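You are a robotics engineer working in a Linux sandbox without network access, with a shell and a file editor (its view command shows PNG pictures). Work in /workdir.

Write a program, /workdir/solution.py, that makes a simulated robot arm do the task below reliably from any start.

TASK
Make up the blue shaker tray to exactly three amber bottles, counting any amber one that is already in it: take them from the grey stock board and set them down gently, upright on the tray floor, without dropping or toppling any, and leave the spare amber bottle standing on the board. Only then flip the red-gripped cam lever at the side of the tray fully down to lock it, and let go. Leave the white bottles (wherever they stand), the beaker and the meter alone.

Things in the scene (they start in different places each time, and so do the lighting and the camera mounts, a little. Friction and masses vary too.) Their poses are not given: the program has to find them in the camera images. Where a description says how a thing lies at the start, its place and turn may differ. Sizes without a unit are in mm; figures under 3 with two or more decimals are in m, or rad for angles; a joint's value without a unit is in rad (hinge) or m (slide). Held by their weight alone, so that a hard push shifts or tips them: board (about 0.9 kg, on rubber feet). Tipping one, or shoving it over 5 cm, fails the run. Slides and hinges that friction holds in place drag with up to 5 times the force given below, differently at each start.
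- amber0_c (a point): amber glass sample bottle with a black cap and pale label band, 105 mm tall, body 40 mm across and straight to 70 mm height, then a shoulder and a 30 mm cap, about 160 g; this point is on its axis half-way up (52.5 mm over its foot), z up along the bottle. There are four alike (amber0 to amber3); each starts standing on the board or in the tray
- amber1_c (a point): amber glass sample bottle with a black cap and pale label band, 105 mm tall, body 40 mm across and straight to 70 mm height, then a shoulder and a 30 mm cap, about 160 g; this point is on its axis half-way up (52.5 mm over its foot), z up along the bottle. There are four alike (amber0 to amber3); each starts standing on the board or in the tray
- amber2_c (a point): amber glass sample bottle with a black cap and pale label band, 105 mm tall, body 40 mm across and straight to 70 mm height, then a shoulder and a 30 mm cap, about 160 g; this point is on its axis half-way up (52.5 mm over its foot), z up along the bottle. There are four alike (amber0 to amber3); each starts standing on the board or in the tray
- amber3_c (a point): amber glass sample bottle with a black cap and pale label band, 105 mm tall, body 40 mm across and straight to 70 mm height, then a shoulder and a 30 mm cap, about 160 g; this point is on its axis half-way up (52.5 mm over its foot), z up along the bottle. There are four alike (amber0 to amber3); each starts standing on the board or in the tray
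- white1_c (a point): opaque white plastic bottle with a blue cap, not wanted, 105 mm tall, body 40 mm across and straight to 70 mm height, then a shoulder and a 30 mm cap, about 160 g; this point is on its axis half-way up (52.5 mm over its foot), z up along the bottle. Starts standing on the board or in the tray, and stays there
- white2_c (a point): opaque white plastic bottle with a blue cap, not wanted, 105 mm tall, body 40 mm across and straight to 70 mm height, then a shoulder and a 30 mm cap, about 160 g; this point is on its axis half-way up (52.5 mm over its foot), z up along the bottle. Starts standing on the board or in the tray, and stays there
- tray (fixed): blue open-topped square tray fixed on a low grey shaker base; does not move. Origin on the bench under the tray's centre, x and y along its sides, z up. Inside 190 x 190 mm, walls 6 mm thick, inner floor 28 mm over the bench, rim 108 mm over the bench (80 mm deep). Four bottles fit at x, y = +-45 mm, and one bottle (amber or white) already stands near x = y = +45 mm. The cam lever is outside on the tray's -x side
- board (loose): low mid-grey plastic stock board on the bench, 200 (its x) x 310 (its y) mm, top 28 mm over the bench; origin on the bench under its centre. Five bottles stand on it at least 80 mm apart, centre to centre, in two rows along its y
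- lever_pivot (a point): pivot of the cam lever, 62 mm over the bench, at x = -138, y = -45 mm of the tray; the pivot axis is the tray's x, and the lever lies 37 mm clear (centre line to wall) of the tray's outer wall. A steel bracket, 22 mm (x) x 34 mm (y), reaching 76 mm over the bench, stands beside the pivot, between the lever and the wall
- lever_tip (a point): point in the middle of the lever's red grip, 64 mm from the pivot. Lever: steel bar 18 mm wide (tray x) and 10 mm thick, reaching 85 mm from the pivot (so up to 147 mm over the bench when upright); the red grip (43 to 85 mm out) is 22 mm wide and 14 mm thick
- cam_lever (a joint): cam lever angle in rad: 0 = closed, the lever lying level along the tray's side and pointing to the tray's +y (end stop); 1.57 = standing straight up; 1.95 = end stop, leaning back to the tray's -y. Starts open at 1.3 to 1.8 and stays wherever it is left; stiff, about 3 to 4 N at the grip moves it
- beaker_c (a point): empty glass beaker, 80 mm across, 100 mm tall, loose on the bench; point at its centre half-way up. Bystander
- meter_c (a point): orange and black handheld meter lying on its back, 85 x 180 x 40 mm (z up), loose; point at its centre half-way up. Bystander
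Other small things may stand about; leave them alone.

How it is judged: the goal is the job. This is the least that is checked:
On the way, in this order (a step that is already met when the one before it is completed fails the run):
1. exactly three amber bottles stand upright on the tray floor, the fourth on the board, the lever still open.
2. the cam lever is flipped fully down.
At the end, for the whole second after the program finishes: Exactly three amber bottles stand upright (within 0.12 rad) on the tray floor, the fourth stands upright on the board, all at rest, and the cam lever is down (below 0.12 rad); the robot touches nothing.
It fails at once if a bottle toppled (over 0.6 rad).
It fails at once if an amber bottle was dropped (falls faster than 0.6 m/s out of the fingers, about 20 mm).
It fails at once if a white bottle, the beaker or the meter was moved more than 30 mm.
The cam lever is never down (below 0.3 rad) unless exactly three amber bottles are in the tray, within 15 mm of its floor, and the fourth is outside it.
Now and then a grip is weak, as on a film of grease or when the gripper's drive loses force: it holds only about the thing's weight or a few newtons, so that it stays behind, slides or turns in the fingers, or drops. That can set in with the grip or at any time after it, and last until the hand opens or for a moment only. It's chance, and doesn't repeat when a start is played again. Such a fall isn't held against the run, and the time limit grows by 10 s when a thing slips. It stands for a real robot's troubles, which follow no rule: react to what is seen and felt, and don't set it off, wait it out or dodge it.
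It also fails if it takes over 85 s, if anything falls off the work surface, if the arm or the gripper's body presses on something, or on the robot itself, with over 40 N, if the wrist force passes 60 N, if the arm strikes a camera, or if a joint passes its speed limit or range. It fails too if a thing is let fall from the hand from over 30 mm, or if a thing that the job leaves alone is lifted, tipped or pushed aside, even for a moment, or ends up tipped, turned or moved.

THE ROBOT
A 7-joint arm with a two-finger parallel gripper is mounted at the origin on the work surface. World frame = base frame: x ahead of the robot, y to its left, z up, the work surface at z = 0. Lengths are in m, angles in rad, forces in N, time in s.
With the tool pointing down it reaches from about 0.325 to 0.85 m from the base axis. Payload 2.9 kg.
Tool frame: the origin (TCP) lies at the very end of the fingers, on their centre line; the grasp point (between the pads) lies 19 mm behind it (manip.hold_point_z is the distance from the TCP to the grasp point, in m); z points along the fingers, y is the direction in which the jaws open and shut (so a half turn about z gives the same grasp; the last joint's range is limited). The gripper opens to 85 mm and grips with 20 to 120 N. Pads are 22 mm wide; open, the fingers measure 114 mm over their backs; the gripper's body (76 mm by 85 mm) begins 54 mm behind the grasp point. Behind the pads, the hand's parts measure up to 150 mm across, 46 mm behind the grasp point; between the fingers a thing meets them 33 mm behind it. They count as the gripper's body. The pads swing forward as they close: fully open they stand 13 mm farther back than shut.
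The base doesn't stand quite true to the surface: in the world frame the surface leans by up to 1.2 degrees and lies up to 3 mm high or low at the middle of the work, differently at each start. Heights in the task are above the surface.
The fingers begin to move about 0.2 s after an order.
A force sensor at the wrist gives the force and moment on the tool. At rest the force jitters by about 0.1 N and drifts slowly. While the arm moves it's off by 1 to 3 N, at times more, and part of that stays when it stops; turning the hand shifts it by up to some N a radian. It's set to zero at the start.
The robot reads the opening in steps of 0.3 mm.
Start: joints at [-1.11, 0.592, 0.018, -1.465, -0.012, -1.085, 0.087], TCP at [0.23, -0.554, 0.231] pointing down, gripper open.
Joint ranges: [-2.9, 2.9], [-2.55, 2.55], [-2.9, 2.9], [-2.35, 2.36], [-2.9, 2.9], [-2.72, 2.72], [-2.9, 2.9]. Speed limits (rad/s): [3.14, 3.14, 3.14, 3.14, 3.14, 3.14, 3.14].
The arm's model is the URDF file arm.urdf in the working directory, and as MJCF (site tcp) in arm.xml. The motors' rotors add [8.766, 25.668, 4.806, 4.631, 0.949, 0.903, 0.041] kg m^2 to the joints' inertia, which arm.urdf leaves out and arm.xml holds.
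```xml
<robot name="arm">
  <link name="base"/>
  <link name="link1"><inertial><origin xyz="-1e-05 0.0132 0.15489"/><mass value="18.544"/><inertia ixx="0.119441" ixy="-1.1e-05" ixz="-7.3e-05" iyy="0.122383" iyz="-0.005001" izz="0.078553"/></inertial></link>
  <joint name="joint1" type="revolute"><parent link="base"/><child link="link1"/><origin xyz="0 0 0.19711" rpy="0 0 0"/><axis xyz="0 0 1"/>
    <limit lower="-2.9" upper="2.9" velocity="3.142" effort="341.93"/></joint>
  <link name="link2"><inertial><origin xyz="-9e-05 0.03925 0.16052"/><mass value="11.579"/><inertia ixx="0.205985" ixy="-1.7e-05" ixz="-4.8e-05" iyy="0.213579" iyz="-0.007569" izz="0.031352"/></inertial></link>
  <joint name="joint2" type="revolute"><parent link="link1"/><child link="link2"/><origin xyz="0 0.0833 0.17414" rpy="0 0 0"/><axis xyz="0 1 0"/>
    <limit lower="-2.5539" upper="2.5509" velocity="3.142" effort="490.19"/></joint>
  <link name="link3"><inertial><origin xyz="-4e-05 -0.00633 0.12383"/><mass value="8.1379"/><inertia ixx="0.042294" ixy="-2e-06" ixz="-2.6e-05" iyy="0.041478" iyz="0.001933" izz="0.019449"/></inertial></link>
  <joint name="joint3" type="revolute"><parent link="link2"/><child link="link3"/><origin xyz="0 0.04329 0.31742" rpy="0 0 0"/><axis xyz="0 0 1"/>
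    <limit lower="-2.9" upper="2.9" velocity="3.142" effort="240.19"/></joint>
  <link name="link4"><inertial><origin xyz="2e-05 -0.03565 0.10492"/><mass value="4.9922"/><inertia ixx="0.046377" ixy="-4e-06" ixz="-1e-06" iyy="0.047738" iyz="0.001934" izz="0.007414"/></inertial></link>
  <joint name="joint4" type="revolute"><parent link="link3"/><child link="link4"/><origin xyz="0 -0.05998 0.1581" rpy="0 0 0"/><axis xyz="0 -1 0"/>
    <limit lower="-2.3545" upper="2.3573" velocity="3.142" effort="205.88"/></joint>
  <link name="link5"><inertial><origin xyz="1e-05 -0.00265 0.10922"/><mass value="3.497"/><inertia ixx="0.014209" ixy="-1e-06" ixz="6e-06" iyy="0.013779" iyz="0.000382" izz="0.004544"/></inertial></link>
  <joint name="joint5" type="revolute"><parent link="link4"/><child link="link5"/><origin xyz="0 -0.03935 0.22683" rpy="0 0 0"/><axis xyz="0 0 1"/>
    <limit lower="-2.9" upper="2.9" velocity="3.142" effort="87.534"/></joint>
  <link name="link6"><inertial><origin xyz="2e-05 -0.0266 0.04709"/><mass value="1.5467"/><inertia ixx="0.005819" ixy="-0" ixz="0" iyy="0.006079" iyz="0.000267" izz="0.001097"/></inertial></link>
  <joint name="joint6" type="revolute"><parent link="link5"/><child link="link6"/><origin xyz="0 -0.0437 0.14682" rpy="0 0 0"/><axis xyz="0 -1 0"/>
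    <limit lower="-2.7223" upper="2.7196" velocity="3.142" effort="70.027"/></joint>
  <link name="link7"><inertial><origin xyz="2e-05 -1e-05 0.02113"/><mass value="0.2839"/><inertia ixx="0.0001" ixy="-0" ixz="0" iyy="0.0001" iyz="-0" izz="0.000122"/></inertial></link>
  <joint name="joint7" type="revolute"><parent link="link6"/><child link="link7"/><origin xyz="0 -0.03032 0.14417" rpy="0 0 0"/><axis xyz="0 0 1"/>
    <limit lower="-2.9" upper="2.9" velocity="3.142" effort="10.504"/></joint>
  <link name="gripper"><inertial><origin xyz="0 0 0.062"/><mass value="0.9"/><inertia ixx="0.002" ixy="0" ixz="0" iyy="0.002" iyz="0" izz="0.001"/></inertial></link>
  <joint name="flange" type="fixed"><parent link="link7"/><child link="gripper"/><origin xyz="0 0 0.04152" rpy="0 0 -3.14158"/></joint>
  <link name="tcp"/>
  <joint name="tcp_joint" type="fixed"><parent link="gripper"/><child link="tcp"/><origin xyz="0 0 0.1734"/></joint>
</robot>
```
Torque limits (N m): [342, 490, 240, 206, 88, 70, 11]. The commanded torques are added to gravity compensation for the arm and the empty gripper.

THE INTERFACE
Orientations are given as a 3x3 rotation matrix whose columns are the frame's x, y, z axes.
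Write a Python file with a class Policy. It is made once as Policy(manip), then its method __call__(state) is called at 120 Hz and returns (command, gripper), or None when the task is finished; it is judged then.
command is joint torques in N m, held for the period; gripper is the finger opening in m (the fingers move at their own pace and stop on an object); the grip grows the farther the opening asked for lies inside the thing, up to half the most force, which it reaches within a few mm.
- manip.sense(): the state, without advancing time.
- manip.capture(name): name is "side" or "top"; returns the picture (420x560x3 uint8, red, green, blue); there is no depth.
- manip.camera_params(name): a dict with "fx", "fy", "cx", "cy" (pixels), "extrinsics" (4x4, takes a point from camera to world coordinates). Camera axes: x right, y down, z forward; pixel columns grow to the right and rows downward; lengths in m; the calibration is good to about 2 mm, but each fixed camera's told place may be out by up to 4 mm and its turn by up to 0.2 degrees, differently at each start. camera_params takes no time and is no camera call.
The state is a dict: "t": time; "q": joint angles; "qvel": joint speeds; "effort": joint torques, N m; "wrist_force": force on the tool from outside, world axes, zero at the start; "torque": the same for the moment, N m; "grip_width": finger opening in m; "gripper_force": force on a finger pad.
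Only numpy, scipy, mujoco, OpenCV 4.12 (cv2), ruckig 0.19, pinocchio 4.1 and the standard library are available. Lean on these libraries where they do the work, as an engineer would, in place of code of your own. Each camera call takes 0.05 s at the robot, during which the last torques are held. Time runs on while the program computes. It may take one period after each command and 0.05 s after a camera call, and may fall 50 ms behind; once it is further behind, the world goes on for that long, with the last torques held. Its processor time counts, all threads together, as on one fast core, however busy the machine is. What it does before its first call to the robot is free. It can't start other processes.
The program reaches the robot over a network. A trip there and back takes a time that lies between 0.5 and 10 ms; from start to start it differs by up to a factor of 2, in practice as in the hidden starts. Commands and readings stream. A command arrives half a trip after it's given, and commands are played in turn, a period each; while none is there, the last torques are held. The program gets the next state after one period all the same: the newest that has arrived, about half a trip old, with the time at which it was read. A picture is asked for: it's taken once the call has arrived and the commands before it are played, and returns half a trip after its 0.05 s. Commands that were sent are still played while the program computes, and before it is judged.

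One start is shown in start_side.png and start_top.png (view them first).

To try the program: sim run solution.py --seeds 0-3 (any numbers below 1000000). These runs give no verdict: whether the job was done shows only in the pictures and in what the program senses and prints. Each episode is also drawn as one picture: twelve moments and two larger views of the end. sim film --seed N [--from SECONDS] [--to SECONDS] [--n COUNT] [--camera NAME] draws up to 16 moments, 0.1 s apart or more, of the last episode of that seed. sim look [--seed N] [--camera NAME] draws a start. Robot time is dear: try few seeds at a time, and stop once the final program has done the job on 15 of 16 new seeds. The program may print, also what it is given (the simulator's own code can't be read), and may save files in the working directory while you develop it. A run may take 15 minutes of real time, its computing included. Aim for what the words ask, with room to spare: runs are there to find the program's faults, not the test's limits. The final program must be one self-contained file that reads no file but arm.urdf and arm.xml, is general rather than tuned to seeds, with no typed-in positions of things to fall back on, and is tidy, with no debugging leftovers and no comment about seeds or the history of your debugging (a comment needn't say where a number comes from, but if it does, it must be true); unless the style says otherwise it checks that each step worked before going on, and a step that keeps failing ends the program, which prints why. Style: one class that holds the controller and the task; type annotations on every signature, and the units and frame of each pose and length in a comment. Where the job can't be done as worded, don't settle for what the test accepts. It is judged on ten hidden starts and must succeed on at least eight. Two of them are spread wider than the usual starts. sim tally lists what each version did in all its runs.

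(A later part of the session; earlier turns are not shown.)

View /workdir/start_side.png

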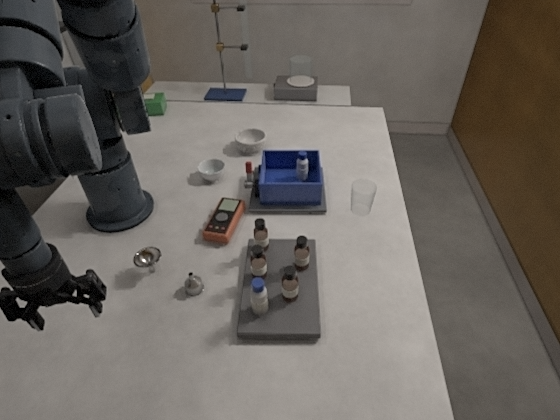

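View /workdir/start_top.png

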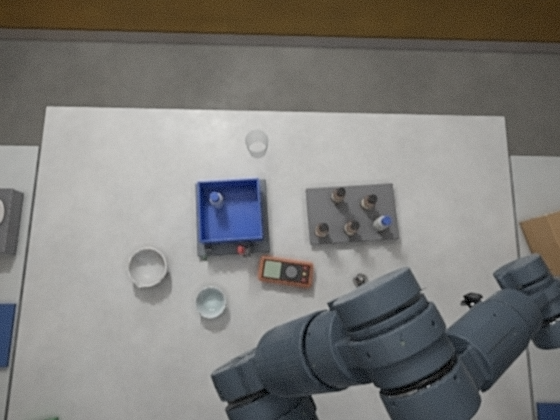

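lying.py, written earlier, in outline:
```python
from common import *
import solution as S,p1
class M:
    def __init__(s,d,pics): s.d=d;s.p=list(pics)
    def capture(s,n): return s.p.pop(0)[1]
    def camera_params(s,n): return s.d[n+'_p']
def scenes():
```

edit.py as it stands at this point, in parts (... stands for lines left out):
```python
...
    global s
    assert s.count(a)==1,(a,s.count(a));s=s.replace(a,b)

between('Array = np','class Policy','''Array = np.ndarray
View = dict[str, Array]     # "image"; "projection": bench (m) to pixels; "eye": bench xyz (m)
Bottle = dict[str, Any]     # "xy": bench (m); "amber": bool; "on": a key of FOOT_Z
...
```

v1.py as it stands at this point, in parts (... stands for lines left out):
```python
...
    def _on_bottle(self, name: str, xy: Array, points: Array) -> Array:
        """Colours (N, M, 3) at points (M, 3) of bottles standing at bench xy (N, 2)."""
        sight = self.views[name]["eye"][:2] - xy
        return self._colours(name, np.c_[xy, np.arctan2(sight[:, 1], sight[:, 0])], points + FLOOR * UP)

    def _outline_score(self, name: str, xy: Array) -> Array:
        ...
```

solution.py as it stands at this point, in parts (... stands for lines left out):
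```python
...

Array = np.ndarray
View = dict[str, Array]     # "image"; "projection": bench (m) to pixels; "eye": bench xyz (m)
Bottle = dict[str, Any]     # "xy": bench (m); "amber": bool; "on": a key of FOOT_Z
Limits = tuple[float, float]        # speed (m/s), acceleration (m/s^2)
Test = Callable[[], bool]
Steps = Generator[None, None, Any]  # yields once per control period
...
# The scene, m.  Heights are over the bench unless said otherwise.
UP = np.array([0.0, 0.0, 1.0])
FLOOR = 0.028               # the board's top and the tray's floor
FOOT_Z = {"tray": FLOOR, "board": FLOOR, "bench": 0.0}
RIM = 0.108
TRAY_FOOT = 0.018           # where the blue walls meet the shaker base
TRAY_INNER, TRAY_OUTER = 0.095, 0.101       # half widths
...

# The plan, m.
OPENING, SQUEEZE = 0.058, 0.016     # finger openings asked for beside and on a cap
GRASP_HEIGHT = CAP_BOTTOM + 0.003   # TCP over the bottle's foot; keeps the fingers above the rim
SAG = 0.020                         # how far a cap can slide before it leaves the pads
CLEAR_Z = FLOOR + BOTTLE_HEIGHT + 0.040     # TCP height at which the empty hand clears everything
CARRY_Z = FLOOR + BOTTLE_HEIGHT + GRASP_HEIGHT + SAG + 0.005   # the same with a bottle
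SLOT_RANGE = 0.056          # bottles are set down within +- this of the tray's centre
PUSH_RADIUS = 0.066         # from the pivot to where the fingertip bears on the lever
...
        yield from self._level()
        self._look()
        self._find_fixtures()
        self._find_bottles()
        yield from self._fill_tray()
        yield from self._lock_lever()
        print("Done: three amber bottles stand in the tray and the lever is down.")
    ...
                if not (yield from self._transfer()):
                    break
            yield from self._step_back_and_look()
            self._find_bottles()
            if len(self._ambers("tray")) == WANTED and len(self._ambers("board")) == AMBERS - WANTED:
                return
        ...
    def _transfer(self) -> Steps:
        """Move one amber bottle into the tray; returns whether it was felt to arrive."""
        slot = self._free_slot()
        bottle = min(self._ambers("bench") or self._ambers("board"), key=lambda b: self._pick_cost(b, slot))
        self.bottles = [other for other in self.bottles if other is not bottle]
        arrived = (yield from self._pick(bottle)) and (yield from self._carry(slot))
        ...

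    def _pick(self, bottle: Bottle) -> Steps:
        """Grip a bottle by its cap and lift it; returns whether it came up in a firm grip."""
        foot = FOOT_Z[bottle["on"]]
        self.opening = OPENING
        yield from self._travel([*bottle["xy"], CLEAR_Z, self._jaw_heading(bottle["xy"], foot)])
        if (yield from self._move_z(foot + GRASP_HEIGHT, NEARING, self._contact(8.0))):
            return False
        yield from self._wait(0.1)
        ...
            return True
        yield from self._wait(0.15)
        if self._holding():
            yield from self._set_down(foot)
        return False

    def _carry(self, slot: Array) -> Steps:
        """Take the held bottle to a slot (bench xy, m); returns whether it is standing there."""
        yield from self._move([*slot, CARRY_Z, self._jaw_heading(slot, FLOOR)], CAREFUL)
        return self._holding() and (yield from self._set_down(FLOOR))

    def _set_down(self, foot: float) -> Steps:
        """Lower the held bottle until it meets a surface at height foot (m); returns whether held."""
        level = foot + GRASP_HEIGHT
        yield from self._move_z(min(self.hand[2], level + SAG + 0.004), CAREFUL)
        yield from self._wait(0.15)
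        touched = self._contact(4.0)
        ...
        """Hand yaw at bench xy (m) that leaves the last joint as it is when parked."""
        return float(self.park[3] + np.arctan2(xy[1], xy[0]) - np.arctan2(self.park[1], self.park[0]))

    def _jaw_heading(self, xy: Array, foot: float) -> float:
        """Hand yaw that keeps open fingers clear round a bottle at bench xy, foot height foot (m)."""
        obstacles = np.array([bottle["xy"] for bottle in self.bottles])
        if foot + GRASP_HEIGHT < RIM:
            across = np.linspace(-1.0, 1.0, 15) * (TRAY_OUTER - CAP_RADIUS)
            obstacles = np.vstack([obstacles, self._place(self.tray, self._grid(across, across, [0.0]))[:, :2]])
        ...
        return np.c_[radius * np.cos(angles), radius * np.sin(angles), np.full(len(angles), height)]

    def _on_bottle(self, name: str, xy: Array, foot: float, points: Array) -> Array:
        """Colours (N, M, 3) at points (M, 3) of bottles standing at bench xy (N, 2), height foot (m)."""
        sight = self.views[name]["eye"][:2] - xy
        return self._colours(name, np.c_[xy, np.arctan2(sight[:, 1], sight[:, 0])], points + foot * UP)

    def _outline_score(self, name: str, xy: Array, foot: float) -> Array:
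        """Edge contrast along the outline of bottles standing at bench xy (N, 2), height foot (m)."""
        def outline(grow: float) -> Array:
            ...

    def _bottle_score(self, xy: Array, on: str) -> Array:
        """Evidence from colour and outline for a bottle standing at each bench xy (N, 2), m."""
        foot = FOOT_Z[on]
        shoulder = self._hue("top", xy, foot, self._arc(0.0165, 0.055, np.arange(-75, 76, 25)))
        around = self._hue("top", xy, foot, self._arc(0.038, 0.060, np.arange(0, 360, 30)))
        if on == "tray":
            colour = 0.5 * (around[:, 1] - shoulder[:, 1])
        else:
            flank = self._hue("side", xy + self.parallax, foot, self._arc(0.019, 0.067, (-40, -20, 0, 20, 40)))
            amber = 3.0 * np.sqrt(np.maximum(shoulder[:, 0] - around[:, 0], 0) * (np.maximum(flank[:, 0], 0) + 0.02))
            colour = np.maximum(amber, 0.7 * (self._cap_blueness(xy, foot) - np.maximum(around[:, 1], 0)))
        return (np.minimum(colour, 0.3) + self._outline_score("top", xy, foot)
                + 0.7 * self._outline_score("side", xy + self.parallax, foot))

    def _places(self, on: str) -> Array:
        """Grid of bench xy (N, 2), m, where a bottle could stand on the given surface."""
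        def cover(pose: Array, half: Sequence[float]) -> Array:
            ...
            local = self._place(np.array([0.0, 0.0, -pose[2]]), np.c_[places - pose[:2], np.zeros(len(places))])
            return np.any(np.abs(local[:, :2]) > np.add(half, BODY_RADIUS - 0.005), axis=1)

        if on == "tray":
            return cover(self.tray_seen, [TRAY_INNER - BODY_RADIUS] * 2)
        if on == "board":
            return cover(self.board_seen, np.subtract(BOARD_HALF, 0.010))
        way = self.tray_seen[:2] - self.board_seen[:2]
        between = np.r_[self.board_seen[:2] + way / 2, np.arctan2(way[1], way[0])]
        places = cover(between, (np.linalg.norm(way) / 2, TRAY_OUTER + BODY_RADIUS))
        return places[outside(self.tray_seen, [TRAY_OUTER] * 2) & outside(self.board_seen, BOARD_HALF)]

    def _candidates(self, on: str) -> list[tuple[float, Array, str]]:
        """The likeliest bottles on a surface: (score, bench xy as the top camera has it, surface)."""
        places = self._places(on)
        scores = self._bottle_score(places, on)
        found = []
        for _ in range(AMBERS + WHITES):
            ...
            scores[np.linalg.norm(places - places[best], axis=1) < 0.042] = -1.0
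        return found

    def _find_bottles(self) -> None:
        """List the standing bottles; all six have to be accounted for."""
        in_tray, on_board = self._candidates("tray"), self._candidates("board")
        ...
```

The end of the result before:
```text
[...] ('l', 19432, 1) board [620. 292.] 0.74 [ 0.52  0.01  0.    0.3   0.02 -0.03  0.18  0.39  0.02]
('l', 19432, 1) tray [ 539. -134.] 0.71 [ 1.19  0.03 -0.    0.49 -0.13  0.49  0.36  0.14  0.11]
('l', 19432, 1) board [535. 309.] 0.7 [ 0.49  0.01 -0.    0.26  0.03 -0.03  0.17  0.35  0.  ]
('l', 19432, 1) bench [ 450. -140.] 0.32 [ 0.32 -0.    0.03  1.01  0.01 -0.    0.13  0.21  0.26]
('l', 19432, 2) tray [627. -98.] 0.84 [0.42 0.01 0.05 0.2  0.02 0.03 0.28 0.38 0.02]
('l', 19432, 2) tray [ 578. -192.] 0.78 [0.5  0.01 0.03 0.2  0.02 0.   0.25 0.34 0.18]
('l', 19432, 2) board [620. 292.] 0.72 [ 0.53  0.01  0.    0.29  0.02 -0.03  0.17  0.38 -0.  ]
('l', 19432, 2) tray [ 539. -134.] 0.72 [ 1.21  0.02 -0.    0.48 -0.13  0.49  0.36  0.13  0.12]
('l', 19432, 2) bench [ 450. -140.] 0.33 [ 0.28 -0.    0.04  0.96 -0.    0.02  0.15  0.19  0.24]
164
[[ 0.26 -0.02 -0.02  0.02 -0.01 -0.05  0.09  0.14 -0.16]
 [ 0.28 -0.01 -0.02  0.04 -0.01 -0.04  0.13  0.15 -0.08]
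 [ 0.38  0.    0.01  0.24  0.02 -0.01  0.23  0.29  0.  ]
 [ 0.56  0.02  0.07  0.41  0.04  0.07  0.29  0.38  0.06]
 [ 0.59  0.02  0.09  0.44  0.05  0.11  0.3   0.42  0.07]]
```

```bash
cd /workdir; cat > edit2.py <<'E'
exec(open('edit.py').read().split("between('Array = np'")[0])
between('    def _find_bottles',None,'''    def _black_cap_up(self, xy: Array, on: str) -> bool:
        """Whether there is a black cap where an amber bottle standing at bench xy (m) has it."""
        cap = self._arc(CAP_RADIUS, (CAP_BOTTOM + BOTTLE_HEIGHT) / 2, (-30, -15, 0, 15, 30))
        brightness, _, blueness = np.median(self._on_bottle("side", xy[None] + self.parallax, FOOT_Z[on], cap)[0], axis=0)
        return bool(brightness < 0.62 and blueness < 0.25)

    def _find_bottles(self) -> None:
        """First look: five bottles stand on the board and one in the tray."""
        self._identify(self._candidates("tray")[:1] + self._candidates("board")[:5])

    def _recheck_bottles(self) -> None:
        """Later looks: confirm the bottles that are known and search for one that is not."""
        known = np.array([bottle["xy"] for bottle in self.bottles])
        surfaces = ("tray", "board") if len(known) == AMBERS + WHITES else ("tray", "board", "bench")
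        confirmed, new = [], []
        for score, xy, on in sorted(sum(map(self._candidates, surfaces), []), key=lambda entry: -entry[0]):
            gaps = np.linalg.norm(known - self._blend(xy, self.parallax), axis=1)
            if gaps.min() < 0.015:
                if not self.bottles[np.argmin(gaps)]["amber"] or self._black_cap_up(xy, on):
                    confirmed.append((score, xy, on))
            elif score > 0.4 and gaps.min() > 1.5 * BODY_RADIUS and self._black_cap_up(xy, on):
                new.append((score, xy, on))
        self._identify((confirmed + new)[:AMBERS + WHITES])

    def _identify(self, found: list[Candidate]) -> None:
        """Refine the places of the six bottles and tell amber from white by the caps."""
        found = [entry for entry in found if entry[0] > 0.3]
        if len(found) < AMBERS + WHITES:
            raise RuntimeError(f"only {len(found)} of the six bottles can be seen standing; "
                               "one has toppled or is hidden, so the lever is left open")
        parallax = np.median([self._fit_bottle(xy, on, {"side": self.parallax}) + self.parallax
                              - self._fit_bottle(xy, on, {"top": 0.0}) for _, xy, on in found], axis=0)
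        seen = [(self._fit_bottle(xy, on, {"top": 0.0, "side": parallax}), on) for _, xy, on in found]
        blueness = np.array([self._cap_blueness(xy[None], FOOT_Z[on])[0] for xy, on in seen])
        bluest_amber, palest_white = np.sort(blueness)[AMBERS - 1:AMBERS + 1]
        if palest_white - bluest_amber < 0.05:
            raise RuntimeError("the amber bottles cannot be told from the white ones")
        self.bottles = [{"xy": self._blend(xy, parallax), "amber": bool(blue <= bluest_amber), "on": on}
                        for (xy, on), blue in zip(seen, blueness)]

    def _fit_bottle(self, guess: Array, on: str, shifts: dict[str, Array | float]) -> Array:
        """Bench xy (m) whose outline fits best in the named views, each shifted by its xy (m)."""
        def score(xy: Array) -> Array:
            return sum(self._outline_score(name, xy + shift, FOOT_Z[on]) for name, shift in shifts.items())

        return self._climb(score, guess, (0.002, 0.0025))
''')
rep('''            self._find_bottles()
            if len''','''            self._recheck_bottles()
            if len''')
rep('list[tuple[float, Array, str]]','list[Candidate]')
rep('"""The likeliest bottles on a surface: (score, bench xy as the top camera has it, surface)."""','"""The likeliest places for a bottle on a surface, best first."""')
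rep('Limits = tuple','Candidate = tuple[float, Array, str]    # score, bench xy by the top camera (m), key of FOOT_Z\nLimits = tuple')
rep(' and gaps.min() > 1.5 * BODY_RADIUS','')
open('solution.py','w').write(s)
w=open('wrap.txt').read().replace('_find_bottles','_identify').replace("finally: print(getattr(self,'dbg',''))","finally: print([round(e[0],2) for e in a[0]])")
open('wrap.txt','w').write(w)
E
python edit2.py; cat > l2.py <<'E'
from lying import *
T=[]
for key,p in scenes():
    bad=key[1] in (16561,17965,19432)
    C=sorted(p._candidates('tray')+p._candidates('board'),key=lambda e:-e[0])
    if bad:
        if key[2]==1:
            L=pickle.load(open(f'logs/{key[1]}.pkl','rb'));p.bottles=L['surveys'][1][1]
            try: p._recheck_bottles();print(key,'ACCEPTED')
            except RuntimeError as e: print(key,e)
        continue
    for s,xy,on in C[:6]:
        if p._cap_blueness(xy[None],.028)[0]<.3:
            cap=p._arc(.0145,.094,(-30,-15,0,15,30));T.append(np.median(p._on_bottle('side',xy[None]+p.parallax,.028,cap)[0],axis=0))
    if key[0]=='d':
        p._find_bottles();B=p.bottles
        for b in B:
            if b['amber']:
                p.bottles=[c for c in B if c is not b];p._recheck_bottles()
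                e=min(np.linalg.norm(c['xy']-b['xy']) for c in p.bottles)
                if e>.002: print('wrong',key,e)
print(len(T),np.percentile(T,[50,98,100],axis=0))
E
python l2.py
```

```text
wrong ('d', 15, 0) 0.07849209624491159
wrong ('d', 15, 0) 0.07818718018417695
wrong ('d', 15, 0) 0.09218960127207425
('l', 16561, 1) only 5 of the six bottles can be seen standing; one has toppled or is hidden, so the lever is left open
('l', 17965, 1) ACCEPTED
('l', 19432, 1) only 5 of the six bottles can be seen standing; one has toppled or is hidden, so the lever is left open
164 [[ 0.25  0.02 -0.01]
 [ 0.41  0.04  0.07]
 [ 0.44  0.05  0.11]]
```

```bash
cd /workdir; cat > edit3.py <<'E'
exec(open('edit.py').read().split("between('Array = np'")[0])
rep('''            amber = 3.0 * np.sqrt(np.maximum(shoulder[:, 0] - around[:, 0], 0) * (np.maximum(flank[:, 0], 0) + 0.02))
            colour = np.maximum(amber, 0.7 * (self._cap_blueness(xy, foot) - np.maximum(around[:, 1], 0)))
''','''            colour = 3.0 * np.sqrt(np.maximum(shoulder[:, 0] - around[:, 0], 0) * (np.maximum(flank[:, 0], 0) + 0.02))
        if on == "board":
            colour = np.maximum(colour, 0.7 * (self._cap_blueness(xy, foot) - np.maximum(around[:, 1], 0)))
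''')
open('solution.py','w').write(s)
E
python edit3.py; cat > l3.py <<'E'
from lying import *
for key,p in scenes():
    if key[2]>1: continue
    for s,xy,on in p._candidates('bench'):
        if s>.36 and p._black_cap_up(xy,on): print(key,round(s,2),(xy*1e3).round(),(p.tray*1e3).round(),feats(p,xy,on))
E
python l3.py
```

```text
('d', 8, 0) 0.6 [462. 212.] [580. 237.  85.] [ 0.32 -0.01  0.06  0.58 -0.01  0.04  0.22  0.17 -0.  ]
('d', 14, 0) 0.55 [ 422. -107.] [ 573. -307.  119.] [ 1.04  0.01 -0.01  0.3   0.16 -0.1   0.1   0.23  0.23]
('d', 15, 0) 0.6 [363. -43.] [ 491.  263. -140.] [ 0.94  0.08 -0.06  0.63  0.1  -0.14  0.18  0.18  0.19]
('d', 15, 0) 0.5 [ 360. -136.] [ 491.  263. -140.] [ 1.01  0.01 -0.    0.39  0.23 -0.19  0.14  0.16  0.2 ]
('d', 20, 0) 0.62 [409. -93.] [ 534. -336.    9.] [ 0.94  0.13 -0.13  0.64  0.19 -0.17  0.2   0.18  0.24]
('l', 10678, 1) 0.62 [461. 212.] [579. 237.  80.] [ 0.33 -0.01  0.06  0.58 -0.    0.04  0.23  0.17 -0.  ]
('l', 17965, 1) 0.56 [525. -61.] [ 609.   96. -140.] [ 1.08  0.01 -0.02  0.71 -0.03  0.08  0.21  0.12  0.18]
```

```bash
cd /workdir; cat > edit4.py <<'E'
exec(open('edit.py').read().split("between('Array = np'")[0])
rep('FOOT_Z = {"tray": FLOOR, "board": FLOOR, "bench": 0.0}\n','')
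rep('"on": a key of FOOT_Z','"on": "tray" or "board"');rep('key of FOOT_Z','"tray" or "board"')
rep('self._ambers("bench") or ','')
rep('GRASP_HEIGHT = CAP_BOTTOM + 0.003   # TCP over the bottle\'s foot; keeps the fingers above the rim','GRASP_Z = FLOOR + CAP_BOTTOM + 0.003    # TCP height on a cap; keeps the fingers above the rim')
rep('FLOOR + BOTTLE_HEIGHT + GRASP_HEIGHT + SAG + 0.005   #','GRASP_Z + BOTTLE_HEIGHT + SAG + 0.005     #')
rep('        foot = FOOT_Z[bottle["on"]]\n','');rep('        foot = FOOT_Z[on]\n','')
between('        if foot + GRASP_HEIGHT < RIM','        yaws =','')
rep('        level = foot + GRASP_HEIGHT\n','');s=re.sub(r'\blevel ([+-])',r'GRASP_Z \1',s)
rep('foot + GRASP_HEIGHT','GRASP_Z');rep('self._set_down(foot)','self._set_down()');rep('self._set_down(FLOOR)','self._set_down()');rep('(slot, FLOOR)','(slot)')
rep('meets a surface at height foot (m); returns whether held','meets the floor; returns whether it is still held')
rep(', foot height foot (m)',' (m)');s=s.replace('(N, 2), height foot (m)','(N, 2), m').replace(', foot: float','').replace('points + foot * UP','points + FLOOR * UP')
s=s.replace(', foot)',')').replace(', foot, ',', ').replace(', FOOT_Z[on]','')
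between('    def _places','        scores = self._bottle_score','''    def _candidates(self, on: str) -> list[Candidate]:
        """The likeliest places for a bottle in the tray or on the board, best first."""
        if on == "tray":
            pose, half = self.tray_seen, np.full(2, TRAY_INNER - BODY_RADIUS)
        else:
            pose, half = self.board_seen, np.subtract(BOARD_HALF, 0.010)
        places = self._place(pose, self._grid(*[np.arange(-h, h, 0.003) for h in half], [0.0]))[:, :2]
''')
between('        if on == "tray":\n            colour','        return (np.minimum(colour','''        if on == "tray":
            colour = 0.5 * (around[:, 1] - shoulder[:, 1])
        else:
            flank = self._hue("side", xy + self.parallax, self._arc(0.019, 0.067, np.arange(-40, 41, 20)))
            amber = np.maximum(shoulder[:, 0] - around[:, 0], 0) * (np.maximum(flank[:, 0], 0) + 0.02)
            white = self._cap_blueness(xy) - np.maximum(around[:, 1], 0)
            colour = np.maximum(3.0 * np.sqrt(amber), 0.7 * white)
''')
rep('''        surfaces = ("tray", "board") if len(known) == AMBERS + WHITES else ("tray", "board", "bench")
''','''        candidates = self._candidates("tray") + self._candidates("board")
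''')
rep('sorted(sum(map(self._candidates, surfaces), []), key','sorted(candidates, key')
s=s.replace('_black_cap_up(xy, on)','_black_cap_up(xy)').replace('_black_cap_up(self, xy: Array, on: str)','_black_cap_up(self, xy: Array)').replace('_fit_bottle(xy, on, ','_fit_bottle(xy, ').replace('guess: Array, on: str, shifts','guess: Array, shifts').replace('for _, xy, on in found], axis','for _, xy, _ in found], axis').replace('[0] for xy, on in seen','[0] for xy, _ in seen')
open('solution.py','w').write(s)
E
python edit4.py; cat solution.py; awk 'length>110{print FILENAME": "FNR": "length}' solution.py
```

```text
"""Make the shaker tray up to three amber bottles, then lock its cam lever.

Units: m, rad, N, s.  Frames:
  base   the robot's world frame.
  bench  z up, z = 0 on the work surface; the base frame, less the base's lean.
  tray, board, bottle  origin on the bench under the thing's centre, z up.
A planar pose is (x, y, yaw) in the bench frame.  A hand pose is (x, y, z, yaw)
in the bench frame: the TCP with the fingers pointing down, yaw being the
heading of the line along which the jaws close.
"""
from __future__ import annotations

from collections.abc import Callable, Generator, Sequence
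from typing import Any

import cv2
import mujoco
import numpy as np
from ruckig import InputParameter, Ruckig, Trajectory
from scipy.spatial.transform import Rotation

Array = np.ndarray
View = dict[str, Array]     # "image"; "projection": bench (m) to pixels; "eye": bench xyz (m)
Bottle = dict[str, Any]     # "xy": bench (m); "amber": bool; "on": "tray" or "board"
Candidate = tuple[float, Array, str]    # score, bench xy by the top camera (m), "tray" or "board"
Limits = tuple[float, float]        # speed (m/s), acceleration (m/s^2)
Test = Callable[[], bool]
Steps = Generator[None, None, Any]  # yields once per control period

# The robot.
DT = 1 / 120                # s, control period
BANDWIDTH = 20.0            # rad/s, joint servo
FRICTION = np.array([20.0, 38.0, 14.0, 14.0, 5.0, 6.0, 0.7])  # N m, fed forward
REACH = (0.325, 0.85)       # m from the base axis
SHOULDER_Z = 0.371          # m, base frame
HAND_LENGTH = 0.359         # m, wrist to TCP
ARM_SPAN = (0.375, 0.825)   # m, shoulder to wrist, short of a folded or straight elbow
FINGER_THICKNESS = 0.0145   # m, pad to back
TIP_THICKNESS = 0.009       # m, the same at the very end of a finger
FAST, CAREFUL, NEARING, FEELING, TOUCHING = (0.6, 1.6), (0.25, 0.8), (0.1, 0.6), (0.025, 0.3), (0.009, 0.3)

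# The scene, m.  Heights are over the bench unless said otherwise.
UP = np.array([0.0, 0.0, 1.0])
FLOOR = 0.028               # the board's top and the tray's floor
RIM = 0.108
TRAY_FOOT = 0.018           # where the blue walls meet the shaker base
TRAY_INNER, TRAY_OUTER = 0.095, 0.101       # half widths
BOARD_HALF = (0.100, 0.155)                 # half sizes along the board's x and y
BODY_RADIUS, CAP_RADIUS = 0.020, 0.0145
BOTTLE_HEIGHT, CAP_BOTTOM = 0.105, 0.083    # over the bottle's foot
LABEL = (0.018, 0.048)                      # edges of the label band, over the bottle's foot
PIVOT = np.array([-0.138, -0.045, 0.062])   # of the lever, tray frame
GRIP_HALF_THICKNESS = 0.007                 # of the lever's red grip
LEVER_BACK_STOP = 1.95      # rad
WHITES, AMBERS, WANTED = 2, 4, 3

# The plan, m.
OPENING, SQUEEZE = 0.058, 0.016     # finger openings asked for beside and on a cap
GRASP_Z = FLOOR + CAP_BOTTOM + 0.003    # TCP height on a cap; keeps the fingers above the rim
SAG = 0.020                         # how far a cap can slide before it leaves the pads
CLEAR_Z = FLOOR + BOTTLE_HEIGHT + 0.040     # TCP height at which the empty hand clears everything
CARRY_Z = GRASP_Z + BOTTLE_HEIGHT + SAG + 0.005     # the same with a bottle
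SLOT_RANGE = 0.056          # bottles are set down within +- this of the tray's centre
PUSH_RADIUS = 0.066         # from the pivot to where the fingertip bears on the lever
MAX_MISHAPS = 3             # failed transfers after which the program gives up


class Policy:
    """Joint servo, perception and task sequence; the sequence runs as a generator."""

    def __init__(self, manip: Any) -> None:
        self.manip = manip
        self.model = mujoco.MjModel.from_xml_path("arm.xml")
        self.model.opt.gravity[:] = 0.0
        self.data = mujoco.MjData(self.model)
        self.tcp = self.model.site("tcp").id
        self.state: dict[str, Any] = {}
        self.bench = np.eye(4)           # takes bench coordinates to base coordinates
        self.servo_on = False
        self.q_ref = np.zeros(7)         # rad
        self.v_ref = np.zeros(7)         # rad/s
        self.a_ref = np.zeros(7)         # rad/s^2
        self.integral = np.zeros(7)      # N m
        self.opening = 0.085             # m, asked of the gripper
        self.force = np.zeros(3)         # N, smoothed wrist force, bench axes
        self.hand = np.zeros(4)          # commanded hand pose
        self.tilt = np.zeros(3)          # rad, rotation vector of the hand off vertical, bench axes
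        self.park = np.zeros(4)          # hand pose in which the arm hides nothing
        self.views: dict[str, View] = {}
        self.tray = np.zeros(3)          # planar pose, from both cameras
        self.tray_seen = np.zeros(3)     # planar pose, as the top camera has it
        self.board_seen = np.zeros(3)    # planar pose, as the top camera has it
        self.parallax = np.zeros(2)      # m, bench xy by the side camera less that by the top one
        self.bottles: list[Bottle] = []  # those known to be standing
        self.steps = self._task()

    def __call__(self, state: dict[str, Any]) -> tuple[Array, float] | None:
        self.state = state
        self.force += 0.4 * (self.bench[:3, :3].T @ state["wrist_force"] - self.force)
        try:
            next(self.steps)
        except StopIteration:
            return None
        except RuntimeError as why:
            print(f"Stopped: {why}")
            return None
        return (self._servo() if self.servo_on else np.zeros(7)), self.opening

    # ------------------------------------------------------------------ task

    def _task(self) -> Steps:
        yield from self._level()
        self._look()
        self._find_fixtures()
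        self._find_bottles()
        yield from self._fill_tray()
        yield from self._lock_lever()
        print("Done: three amber bottles stand in the tray and the lever is down.")

    def _ambers(self, on: str) -> list[Bottle]:
        return [bottle for bottle in self.bottles if bottle["amber"] and bottle["on"] == on]

    def _step_back_and_look(self) -> Steps:
        yield from self._travel(self.park)
        yield from self._wait(0.2)
        self._look()

    def _fill_tray(self) -> Steps:
        """Transfer bottles until the cameras confirm three amber ones in the tray and one spare."""
        for _ in range(MAX_MISHAPS + 1):
            while len(self._ambers("tray")) < WANTED:
                if not (yield from self._transfer()):
                    break
            yield from self._step_back_and_look()
            self._recheck_bottles()
            if len(self._ambers("tray")) == WANTED and len(self._ambers("board")) == AMBERS - WANTED:
                return
        raise RuntimeError("the tray could not be made up to three amber bottles; the lever is left open")

    def _transfer(self) -> Steps:
        """Move one amber bottle into the tray; returns whether it was felt to arrive."""
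        slot = self._free_slot()
        bottle = min(self._ambers("board"), key=lambda b: self._pick_cost(b, slot))
        self.bottles = [other for other in self.bottles if other is not bottle]
        arrived = (yield from self._pick(bottle)) and (yield from self._carry(slot))
        if self.opening < OPENING:
            yield from self._set_fingers(OPENING)
        yield from self._move_z(max(self.hand[2], CLEAR_Z), CAREFUL)
        if arrived:
            self.bottles.append({"xy": slot, "amber": True, "on": "tray"})
        else:
            print("A bottle was missed or slipped; looking again.")
        return arrived

    def _pick(self, bottle: Bottle) -> Steps:
        """Grip a bottle by its cap and lift it; returns whether it came up in a firm grip."""
        self.opening = OPENING
        yield from self._travel([*bottle["xy"], CLEAR_Z, self._jaw_heading(bottle["xy"])])
        if (yield from self._move_z(GRASP_Z, NEARING, self._contact(8.0))):
            return False
        yield from self._wait(0.1)
        yield from self._set_fingers(SQUEEZE)
        if not self._firm():
            return False
        if not (yield from self._move_z(CARRY_Z, CAREFUL, lambda: not self._firm())):
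            return True
        yield from self._wait(0.15)
        if self._holding():
            yield from self._set_down()
        return False

    def _carry(self, slot: Array) -> Steps:
        """Take the held bottle to a slot (bench xy, m); returns whether it is standing there."""
        yield from self._move([*slot, CARRY_Z, self._jaw_heading(slot)], CAREFUL)
        return self._holding() and (yield from self._set_down())

    def _set_down(self) -> Steps:
        """Lower the held bottle until it meets the floor; returns whether it is still held."""
        yield from self._move_z(min(self.hand[2], GRASP_Z + SAG + 0.004), CAREFUL)
        yield from self._wait(0.15)
        touched = self._contact(4.0)
        for z, limits in ((GRASP_Z + 0.003, FEELING), (GRASP_Z - 0.005, TOUCHING)):
            if (yield from self._move_z(z, limits, lambda: touched() or not self._holding())):
                break
        return self._holding()

    def _holding(self) -> bool:
        return abs(self.state["grip_width"] - 2 * CAP_RADIUS) < 0.005

    def _firm(self) -> bool:
        return self._holding() and self.state["gripper_force"] > 20.0

    def _free_slot(self) -> Array:
        """A place in the tray (bench xy, m) with room to walls and bottles, towards a corner."""
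        axis = np.linspace(-SLOT_RANGE, SLOT_RANGE, 29)
        local = self._grid(axis, axis, [0.0])
        slots = self._place(self.tray, local)[:, :2]
        to_wall = TRAY_INNER - BODY_RADIUS - np.abs(local).max(axis=1)
        to_bottle = self._distance(slots, np.array([b["xy"] for b in self.bottles])) - 2 * BODY_RADIUS
        best = np.argmax(np.minimum(1.8 * to_wall, to_bottle) + 0.5 * np.abs(local[:, :2]).min(axis=1))
        if to_bottle[best] < 0.012:
            raise RuntimeError("there is no room left in the tray")
        return slots[best]

    def _pick_cost(self, bottle: Bottle, slot: Array) -> float:
        """Length of the carry (m), plus penalties for passing over bottles and for a long reach."""
        way = np.linspace(bottle["xy"], slot, 40)
        others = np.array([other["xy"] for other in self.bottles if other is not bottle])
        return float(np.linalg.norm(slot - bottle["xy"])
                     + 3.0 * max(0.05 - self._distance(way, others).min(), 0.0)
                     + 10.0 * max(np.linalg.norm(bottle["xy"]) - (REACH[1] - 0.06), 0.0))

    @staticmethod
    def _distance(points: Array, others: Array) -> Array:
        """Distance (m) from each of points (..., 2) to the nearest of others (M, 2)."""
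        return np.linalg.norm(points[..., None, :] - others, axis=-1).min(axis=-1)

    def _neutral_yaw(self, xy: Array) -> float:
        """Hand yaw at bench xy (m) that leaves the last joint as it is when parked."""
        return float(self.park[3] + np.arctan2(xy[1], xy[0]) - np.arctan2(self.park[1], self.park[0]))

    def _jaw_heading(self, xy: Array) -> float:
        """Hand yaw that keeps open fingers clear round a bottle at bench xy (m)."""
        obstacles = np.array([bottle["xy"] for bottle in self.bottles])
        yaws = self._neutral_yaw(xy) + np.linspace(-2.0, 2.0, 81)
        along = (OPENING / 2 + FINGER_THICKNESS) * np.c_[np.cos(yaws), np.sin(yaws)]
        room = self._distance(xy + np.stack([along, -along]), obstacles).min(axis=0)
        return float(yaws[np.argmax(np.minimum(room, 0.060) - 0.004 * np.abs(yaws - self.hand[3]))])

    def _lock_lever(self) -> Steps:
        """Push the lever down until both touch and the cameras say that it is."""
        for press in (28.0, 36.0):
            on_stop = yield from self._push_lever(press)
            yield from self._step_back_and_look()
            if on_stop and self._lever_angle(self.tray_seen)[0] < 0.45:
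                return
        raise RuntimeError("the lever would not go fully down")

    def _push_lever(self, press: float) -> Steps:
        """Sweep the lever down with shut fingertips; returns whether it met its stop with press N."""
        def fingertip(angle: float) -> Array:
            """Hand pose that puts the fingertip's edge on the back of the lever at angle (rad)."""
            c, s = np.cos(angle), np.sin(angle)
            offset = [0.0, PUSH_RADIUS * c - GRIP_HALF_THICKNESS * s - TIP_THICKNESS,
                      PUSH_RADIUS * s + GRIP_HALF_THICKNESS * c]
            return np.r_[self._place(self.tray, (PIVOT + offset)[None])[0], yaw]

        neutral = self._neutral_yaw(self._place(self.tray, PIVOT[None])[0])
        yaw = neutral + (self.tray[2] - neutral) % np.pi - np.pi / 2   # jaws along the tray's y
        first, last = LEVER_BACK_STOP + 0.4, 0.15
        self.opening = 0.0
        yield from self._travel([*fingertip(first)[:2], CLEAR_Z, yaw])
        zero, pressed = self.force.copy(), self._contact(press)
        blocked = ((yield from self._move(fingertip(first), NEARING, self._contact(10.0)))
                   or (yield from self._follow(lambda s: fingertip(first + s * (last - first)),
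                                               (first - last) * PUSH_RADIUS, (0.06, 0.3),
                                               lambda: np.linalg.norm(self.force - zero) > press + 12.0)))
        stopped = not blocked and (yield from self._move(fingertip(-last), TOUCHING, pressed))
        gap = self._tcp_pose(self.state["q"])[0][2] - fingertip(0.0)[2]
        yield from self._move_z(CLEAR_Z, CAREFUL)
        return stopped and abs(gap) < 0.006

    # ---------------------------------------------------------------- motion

    def _level(self) -> Steps:
        """Find the bench frame from the direction of gravity in the resting joint torques."""
        efforts = []
        for _ in range(14):
            yield
            efforts.append(self.state["effort"])
        self.q_ref = np.array(self.state["q"])
        self.data.qpos[:], self.data.qvel[:] = self.q_ref, 0.0
        columns = []
        for axis in np.eye(3):
            self.model.opt.gravity[:] = axis
            mujoco.mj_forward(self.model, self.data)
            columns.append(self.data.qfrc_bias.copy())
        self.model.opt.gravity[:] = 0.0
        gravity = np.linalg.lstsq(np.transpose(columns), np.mean(efforts[6:], axis=0), rcond=None)[0]
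        lean = Rotation.align_vectors([-gravity], [UP])[0].as_matrix()
        middle = np.array([np.mean(REACH), 0.0, 0.0])
        self.bench[:3, :3], self.bench[:3, 3] = lean, middle - lean @ middle
        position, axes = self._tcp_pose(self.q_ref)
        self.hand = np.r_[position, np.arctan2(axes[1, 1], axes[0, 1])]
        self.park = self.hand.copy()
        self.tilt = Rotation.from_matrix(axes @ self._down(self.hand[3]).T).as_rotvec()
        self.servo_on = True

    @staticmethod
    def _down(yaw: float) -> Array:
        """Tool axes in the bench frame for fingers pointing down and jaws along yaw."""
        c, s = np.cos(yaw), np.sin(yaw)
        return np.array([[-s, c, 0.0], [c, s, 0.0], [0.0, 0.0, -1.0]])
< truncated lines 294-404 >
..._wait(0.35)

    # ------------------------------------------------------------ perception

    def _look(self) -> None:
        """Take both pictures, as (brightness, redness, blueness) relative to the bench's colour."""
        mix = np.array([[0.299, 0.587, 0.114], [1.0, -1.0, 0.0], [-0.5, -0.5, 1.0]], np.float32)
        for name in ("top", "side"):
            image = np.mean([self.manip.capture(name) for _ in range(2)], axis=0, dtype=np.float32)
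            rows, columns = image.shape[:2]
            centre = image[rows // 4:-rows // 4:4, columns // 4:-columns // 4:4]
            lens = self.manip.camera_params(name)
            inner = np.array([[lens["fx"], 0, lens["cx"]], [0, lens["fy"], lens["cy"]], [0, 0, 1]])
            pose = np.linalg.inv(self.bench) @ lens["extrinsics"]
            self.views[name] = {"image": cv2.transform(image / np.median(centre, axis=(0, 1)), mix),
                                "projection": inner @ np.linalg.inv(pose)[:3], "eye": pose[:3, 3]}

    @staticmethod
    def _grid(*axes: Sequence[float]) -> Array:
        return np.stack(np.meshgrid(*axes, indexing="ij"), axis=-1).reshape(-1, len(axes))

    @staticmethod
    def _place(poses: Array, points: Array) -> Array:
        """Points (M, 3) of a thing at planar poses (..., 3), in the bench frame: (..., M, 3), m."""
        c, s = np.cos(poses[..., 2:]), np.sin(poses[..., 2:])
        x = poses[..., :1] + c * points[:, 0] - s * points[:, 1]
        y = poses[..., 1:2] + s * points[:, 0] + c * points[:, 1]
        return np.stack([x, y, np.broadcast_to(points[:, 2], x.shape)], axis=-1)

    def _pixels(self, name: str, points: Array) -> Array:
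        projection = self.views[name]["projection"]
        scaled = points @ projection[:, :3].T + projection[:, 3]
        return scaled[..., :2] / scaled[..., 2:]

    def _read(self, name: str, pixels: Array) -> Array:
        """Colours (N, M, 3) at pixels (N, M, 2)."""
        return cv2.remap(self.views[name]["image"], pixels.astype(np.float32), None,
                         cv2.INTER_LINEAR, borderMode=cv2.BORDER_REPLICATE)

    def _colours(self, name: str, poses: Array, points: Array) -> Array:
        """Colours (N, M, 3) seen at points (M, 3) of a thing at planar poses (N, 3)."""
        return self._read(name, self._pixels(name, self._place(poses, points)))

    @staticmethod
    def _soften(contrast: Array) -> Array:
        """Compress contrasts, so that a whole faint outline beats a short strong edge."""
        return np.sign(contrast) * (np.sqrt(np.abs(contrast) + 0.02) - np.sqrt(0.02))

    def _climb(self, score: Callable[[Array], Array], guess: Array, steps: Sequence[float]) -> Array:
        """Coarse-to-fine grid search for the highest score within about three steps of guess."""
        for scale in (1.0, 0.3, 0.1):
            trials = guess + self._grid(*[np.arange(-3, 4) * scale * step for step in steps])
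            guess = trials[np.argmax(score(trials))]
        return guess

    def _blend(self, xy: Array, parallax: Array) -> Array:
        """Best bench xy (m) from the top camera's xy and the side camera's offset from it.

        The side camera is as good as the top one across its line of sight, and poorer along it.
        """
        sight = xy - self.views["side"]["eye"][:2]
        sight /= np.linalg.norm(sight)
        return xy + 0.55 * parallax - 0.30 * (parallax @ sight) * sight

    def _find_fixtures(self) -> None:
        """Locate the tray and the board."""
        rough = self._rough_tray()
        top = self._fit_tray("top", rough, (0.003, 0.003, 0.015))
        side = self._fit_tray("side", top, (0.004, 0.007, 0.003))
        self.parallax = (side - top)[:2]
        turns = [top + [0.0, 0.0, k * np.pi / 2] for k in range(4)]
        self.tray_seen = max(turns, key=lambda pose: self._lever_angle(pose)[1])
        self.tray = np.r_[self._blend(top[:2], self.parallax), self.tray_seen[2]]

        poses = self._grid(np.arange(*REACH, 0.016), np.arange(-REACH[1], REACH[1], 0.016), [0.0])
        poses = poses[(np.linalg.norm(poses[:, :2] - top[:2], axis=1) > TRAY_OUTER + BOARD_HALF[0])
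                      & (np.linalg.norm(poses, axis=1) < REACH[1])]
        yaws = np.arange(-np.pi / 2, np.pi / 2, 0.11)
        scores = np.array([self._board_score(poses + [0.0, 0.0, yaw], 0.014) for yaw in yaws])
        yaw, index = np.unravel_index(np.argmax(scores), scores.shape)
        self.board_seen = self._climb(lambda trials: self._board_score(trials, 0.004),
                                      poses[index] + [0.0, 0.0, yaws[yaw]], (0.004, 0.004, 0.025))

    def _rough_tray(self) -> Array:
        """Planar pose, up to quarter turns, of the blue patch that best matches the rim's size."""
        view = self.views["top"]
        blue = view["image"][..., 2] > 0.3 * view["image"][..., 0] + 0.03
        contours, _ = cv2.findContours(blue.astype(np.uint8), cv2.RETR_EXTERNAL, cv2.CHAIN_APPROX_SIMPLE)
        to_rim = np.linalg.inv(view["projection"] @ [[1, 0, 0], [0, 1, 0], [0, 0, RIM], [0, 0, 1]])
        best, misfit = None, 0.06
        for contour in contours:
            centre, size, degrees = cv2.minAreaRect(cv2.perspectiveTransform(contour.astype(np.float32), to_rim))
            error = np.abs(np.subtract(size, 2 * TRAY_OUTER)).max()
            if error < misfit:
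                best, misfit = np.array([*centre, (np.radians(degrees) + np.pi / 4) % (np.pi / 2) - np.pi / 4]), error
        if best is None:
            raise RuntimeError("the tray is not in sight")
        return best

    def _fit_tray(self, name: str, guess: Array, steps: Sequence[float]) -> Array:
        """Planar pose at which the tray's silhouette lies on the edges of the blue patch."""
        sides = (-TRAY_OUTER, TRAY_OUTER)
        corners = self._grid(sides, sides, (TRAY_FOOT, RIM))
        pixels = self._pixels(name, self._place(guess, corners))
        tails = cv2.convexHull(pixels.astype(np.float32), returnPoints=False)[:, 0]
        heads = np.roll(tails, -1)
        points = np.linspace(corners[tails], corners[heads], 16)[1:-1].reshape(-1, 3)
        normals = np.tile((pixels[heads] - pixels[tails])[:, ::-1] * [1, -1], (14, 1))
        lengths = np.linalg.norm(normals, axis=1)
        outward = 0.8 * normals / lengths[:, None]

        def score(poses: Array) -> Array:
            edge = self._pixels(name, self._place(poses, points))
            step = self._read(name, edge - outward) - self._read(name, edge + outward)
            return self._soften(np.linalg.norm(step * [1, 1, 2], axis=-1) * (step[..., 2] > 0)) @ lengths

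        return self._climb(score, guess, steps)

    def _board_score(self, poses: Array, margin: float) -> Array:
        """How much brighter it is margin (m) outside the board's edge than inside, per pose."""
        t, one = np.linspace(-0.9, 0.9, 10), np.ones(10)
        outward = np.repeat([[1, 0, 0], [-1, 0, 0], [0, 1, 0], [0, -1, 0]], 10, axis=0)
        edge = np.c_[np.r_[one, -one, t, t] * BOARD_HALF[0], np.r_[t, t, one, -one] * BOARD_HALF[1],
                     np.full(40, FLOOR)]
        step = (self._colours("top", poses, edge + margin * outward)
                - self._colours("top", poses, edge - margin * outward))[..., 0]
        return self._soften(np.clip(step, -0.2, 0.2)).mean(axis=1)

    def _lever_angle(self, tray: Array) -> tuple[float, float]:
        """Lever angle (rad) that best explains the red grip, and its redness, for a tray pose."""
        angles = np.linspace(0.0, LEVER_BACK_STOP, 40)
        radii = np.linspace(0.048, 0.080, 5)
        grip = PIVOT + (np.c_[0 * angles, np.cos(angles), np.sin(angles)][:, None] * radii[:, None]).reshape(-1, 3)
        redness = np.zeros(len(angles))
        for name, pose in (("top", tray), ("side", tray + [*self.parallax, 0.0])):
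            colour = self._colours(name, pose[None], grip).reshape(len(angles), -1, 3)
            redness += np.maximum(colour[..., 1] - np.abs(colour[..., 2] + colour[..., 1] / 2), 0.0).mean(axis=1)
        return float(angles[np.argmax(redness)]), float(redness.max())

    @staticmethod
    def _arc(radius: float, height: float, degrees: Sequence[float]) -> Array:
        """Points on a bottle, m: x towards the camera, height over its foot."""
        angles = np.radians(degrees)
        return np.c_[radius * np.cos(angles), radius * np.sin(angles), np.full(len(angles), height)]

    def _on_bottle(self, name: str, xy: Array, points: Array) -> Array:
        """Colours (N, M, 3) at points (M, 3) of bottles standing at bench xy (N, 2), m."""
        sight = self.views[name]["eye"][:2] - xy
        return self._colours(name, np.c_[xy, np.arctan2(sight[:, 1], sight[:, 0])], points + FLOOR * UP)

    def _outline_score(self, name: str, xy: Array) -> Array:
        """Edge contrast along the outline of bottles standing at bench xy (N, 2), m."""
        def outline(grow: float) -> Array:
            cap, body, near = CAP_RADIUS + grow, BODY_RADIUS + grow, np.arange(-80, 81, 20)
            if name == "top":
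                arcs = [(cap, BOTTLE_HEIGHT, np.arange(0, 360, 15))] + [(body, z, near) for z in LABEL]
            else:
                arcs = ([(cap, BOTTLE_HEIGHT, near + 180), (cap, CAP_BOTTOM, near)]
                        + [(body, z, near[2:-2]) for z in LABEL]
                        + [(cap, z, (-90, 90)) for z in np.linspace(0.085, 0.103, 5)]
                        + [(body, z, (-90, 90)) for z in np.linspace(0.020, 0.068, 8)])
            return np.vstack([self._arc(*arc) for arc in arcs])

        step = self._on_bottle(name, xy, outline(0.002)) - self._on_bottle(name, xy, outline(-0.002))
        return self._soften(np.linalg.norm(step * [1.0, 1.5, 1.5], axis=-1)).mean(axis=1)

    def _hue(self, name: str, xy: Array, points: Array) -> Array:
        """Median (redness, blueness) per brightness, (N, 2), over points of bottles as above."""
        colour = self._on_bottle(name, xy, points)
        return np.median(colour[..., 1:] / (colour[..., :1] + 0.1), axis=1)

    def _cap_blueness(self, xy: Array) -> Array:
        return self._hue("top", xy, self._arc(0.007, BOTTLE_HEIGHT, np.arange(0, 360, 45)))[:, 1]

    def _bottle_score(self, xy: Array, on: str) -> Array:
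        """Evidence from colour and outline for a bottle standing at each bench xy (N, 2), m."""
        shoulder = self._hue("top", xy, self._arc(0.0165, 0.055, np.arange(-75, 76, 25)))
        around = self._hue("top", xy, self._arc(0.038, 0.060, np.arange(0, 360, 30)))
        if on == "tray":
            colour = 0.5 * (around[:, 1] - shoulder[:, 1])
        else:
            flank = self._hue("side", xy + self.parallax, self._arc(0.019, 0.067, np.arange(-40, 41, 20)))
            amber = np.maximum(shoulder[:, 0] - around[:, 0], 0) * (np.maximum(flank[:, 0], 0) + 0.02)
            white = self._cap_blueness(xy) - np.maximum(around[:, 1], 0)
            colour = np.maximum(3.0 * np.sqrt(amber), 0.7 * white)
        return (np.minimum(colour, 0.3) + self._outline_score("top", xy)
                + 0.7 * self._outline_score("side", xy + self.parallax))

    def _candidates(self, on: str) -> list[Candidate]:
        """The likeliest places for a bottle in the tray or on the board, best first."""
        if on == "tray":
            pose, half = self.tray_seen, np.full(2, TRAY_INNER - BODY_RADIUS)
        else:
            pose, half = self.board_seen, np.subtract(BOARD_HALF, 0.010)
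        places = self._place(pose, self._grid(*[np.arange(-h, h, 0.003) for h in half], [0.0]))[:, :2]
        scores = self._bottle_score(places, on)
        found = []
        for _ in range(AMBERS + WHITES):
            best = np.argmax(scores)
            found.append((float(scores[best]), places[best], on))
            scores[np.linalg.norm(places - places[best], axis=1) < 0.042] = -1.0
        return found

    def _black_cap_up(self, xy: Array) -> bool:
        """Whether there is a black cap where an amber bottle standing at bench xy (m) has it."""
        cap = self._arc(CAP_RADIUS, (CAP_BOTTOM + BOTTLE_HEIGHT) / 2, (-30, -15, 0, 15, 30))
        brightness, _, blueness = np.median(self._on_bottle("side", xy[None] + self.parallax, cap)[0], axis=0)
        return bool(brightness < 0.62 and blueness < 0.25)

    def _find_bottles(self) -> None:
        """First look: five bottles stand on the board and one in the tray."""
        self._identify(self._candidates("tray")[:1] + self._candidates("board")[:5])

    def _recheck_bottles(self) -> None:
        """Later looks: confirm the bottles that are known and search for one that is not."""
        known = np.array([bottle["xy"] for bottle in self.bottles])
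        candidates = self._candidates("tray") + self._candidates("board")
        confirmed, new = [], []
        for score, xy, on in sorted(candidates, key=lambda entry: -entry[0]):
            gaps = np.linalg.norm(known - self._blend(xy, self.parallax), axis=1)
            if gaps.min() < 0.015:
                if not self.bottles[np.argmin(gaps)]["amber"] or self._black_cap_up(xy):
                    confirmed.append((score, xy, on))
            elif score > 0.4 and self._black_cap_up(xy):
                new.append((score, xy, on))
        self._identify((confirmed + new)[:AMBERS + WHITES])

    def _identify(self, found: list[Candidate]) -> None:
        """Refine the places of the six bottles and tell amber from white by the caps."""
        found = [entry for entry in found if entry[0] > 0.3]
        if len(found) < AMBERS + WHITES:
            raise RuntimeError(f"only {len(found)} of the six bottles can be seen standing; "
                               "one has toppled or is hidden, so the lever is left open")
        parallax = np.median([self._fit_bottle(xy, {"side": self.parallax}) + self.parallax
                              - self._fit_bottle(xy, {"top": 0.0}) for _, xy, _ in found], axis=0)
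        seen = [(self._fit_bottle(xy, {"top": 0.0, "side": parallax}), on) for _, xy, on in found]
        blueness = np.array([self._cap_blueness(xy[None])[0] for xy, _ in seen])
        bluest_amber, palest_white = np.sort(blueness)[AMBERS - 1:AMBERS + 1]
        if palest_white - bluest_amber < 0.05:
            raise RuntimeError("the amber bottles cannot be told from the white ones")
        self.bottles = [{"xy": self._blend(xy, parallax), "amber": bool(blue <= bluest_amber), "on": on}
                        for (xy, on), blue in zip(seen, blueness)]

    def _fit_bottle(self, guess: Array, shifts: dict[str, Array | float]) -> Array:
        """Bench xy (m) whose outline fits best in the named views, each shifted by its xy (m)."""
        def score(xy: Array) -> Array:
            return sum(self._outline_score(name, xy + shift) for name, shift in shifts.items())

        return self._climb(score, guess, (0.002, 0.0025))
solution.py: 495: 113
solution.py: 498: 118
solution.py: 536: 115
solution.py: 540: 113
```

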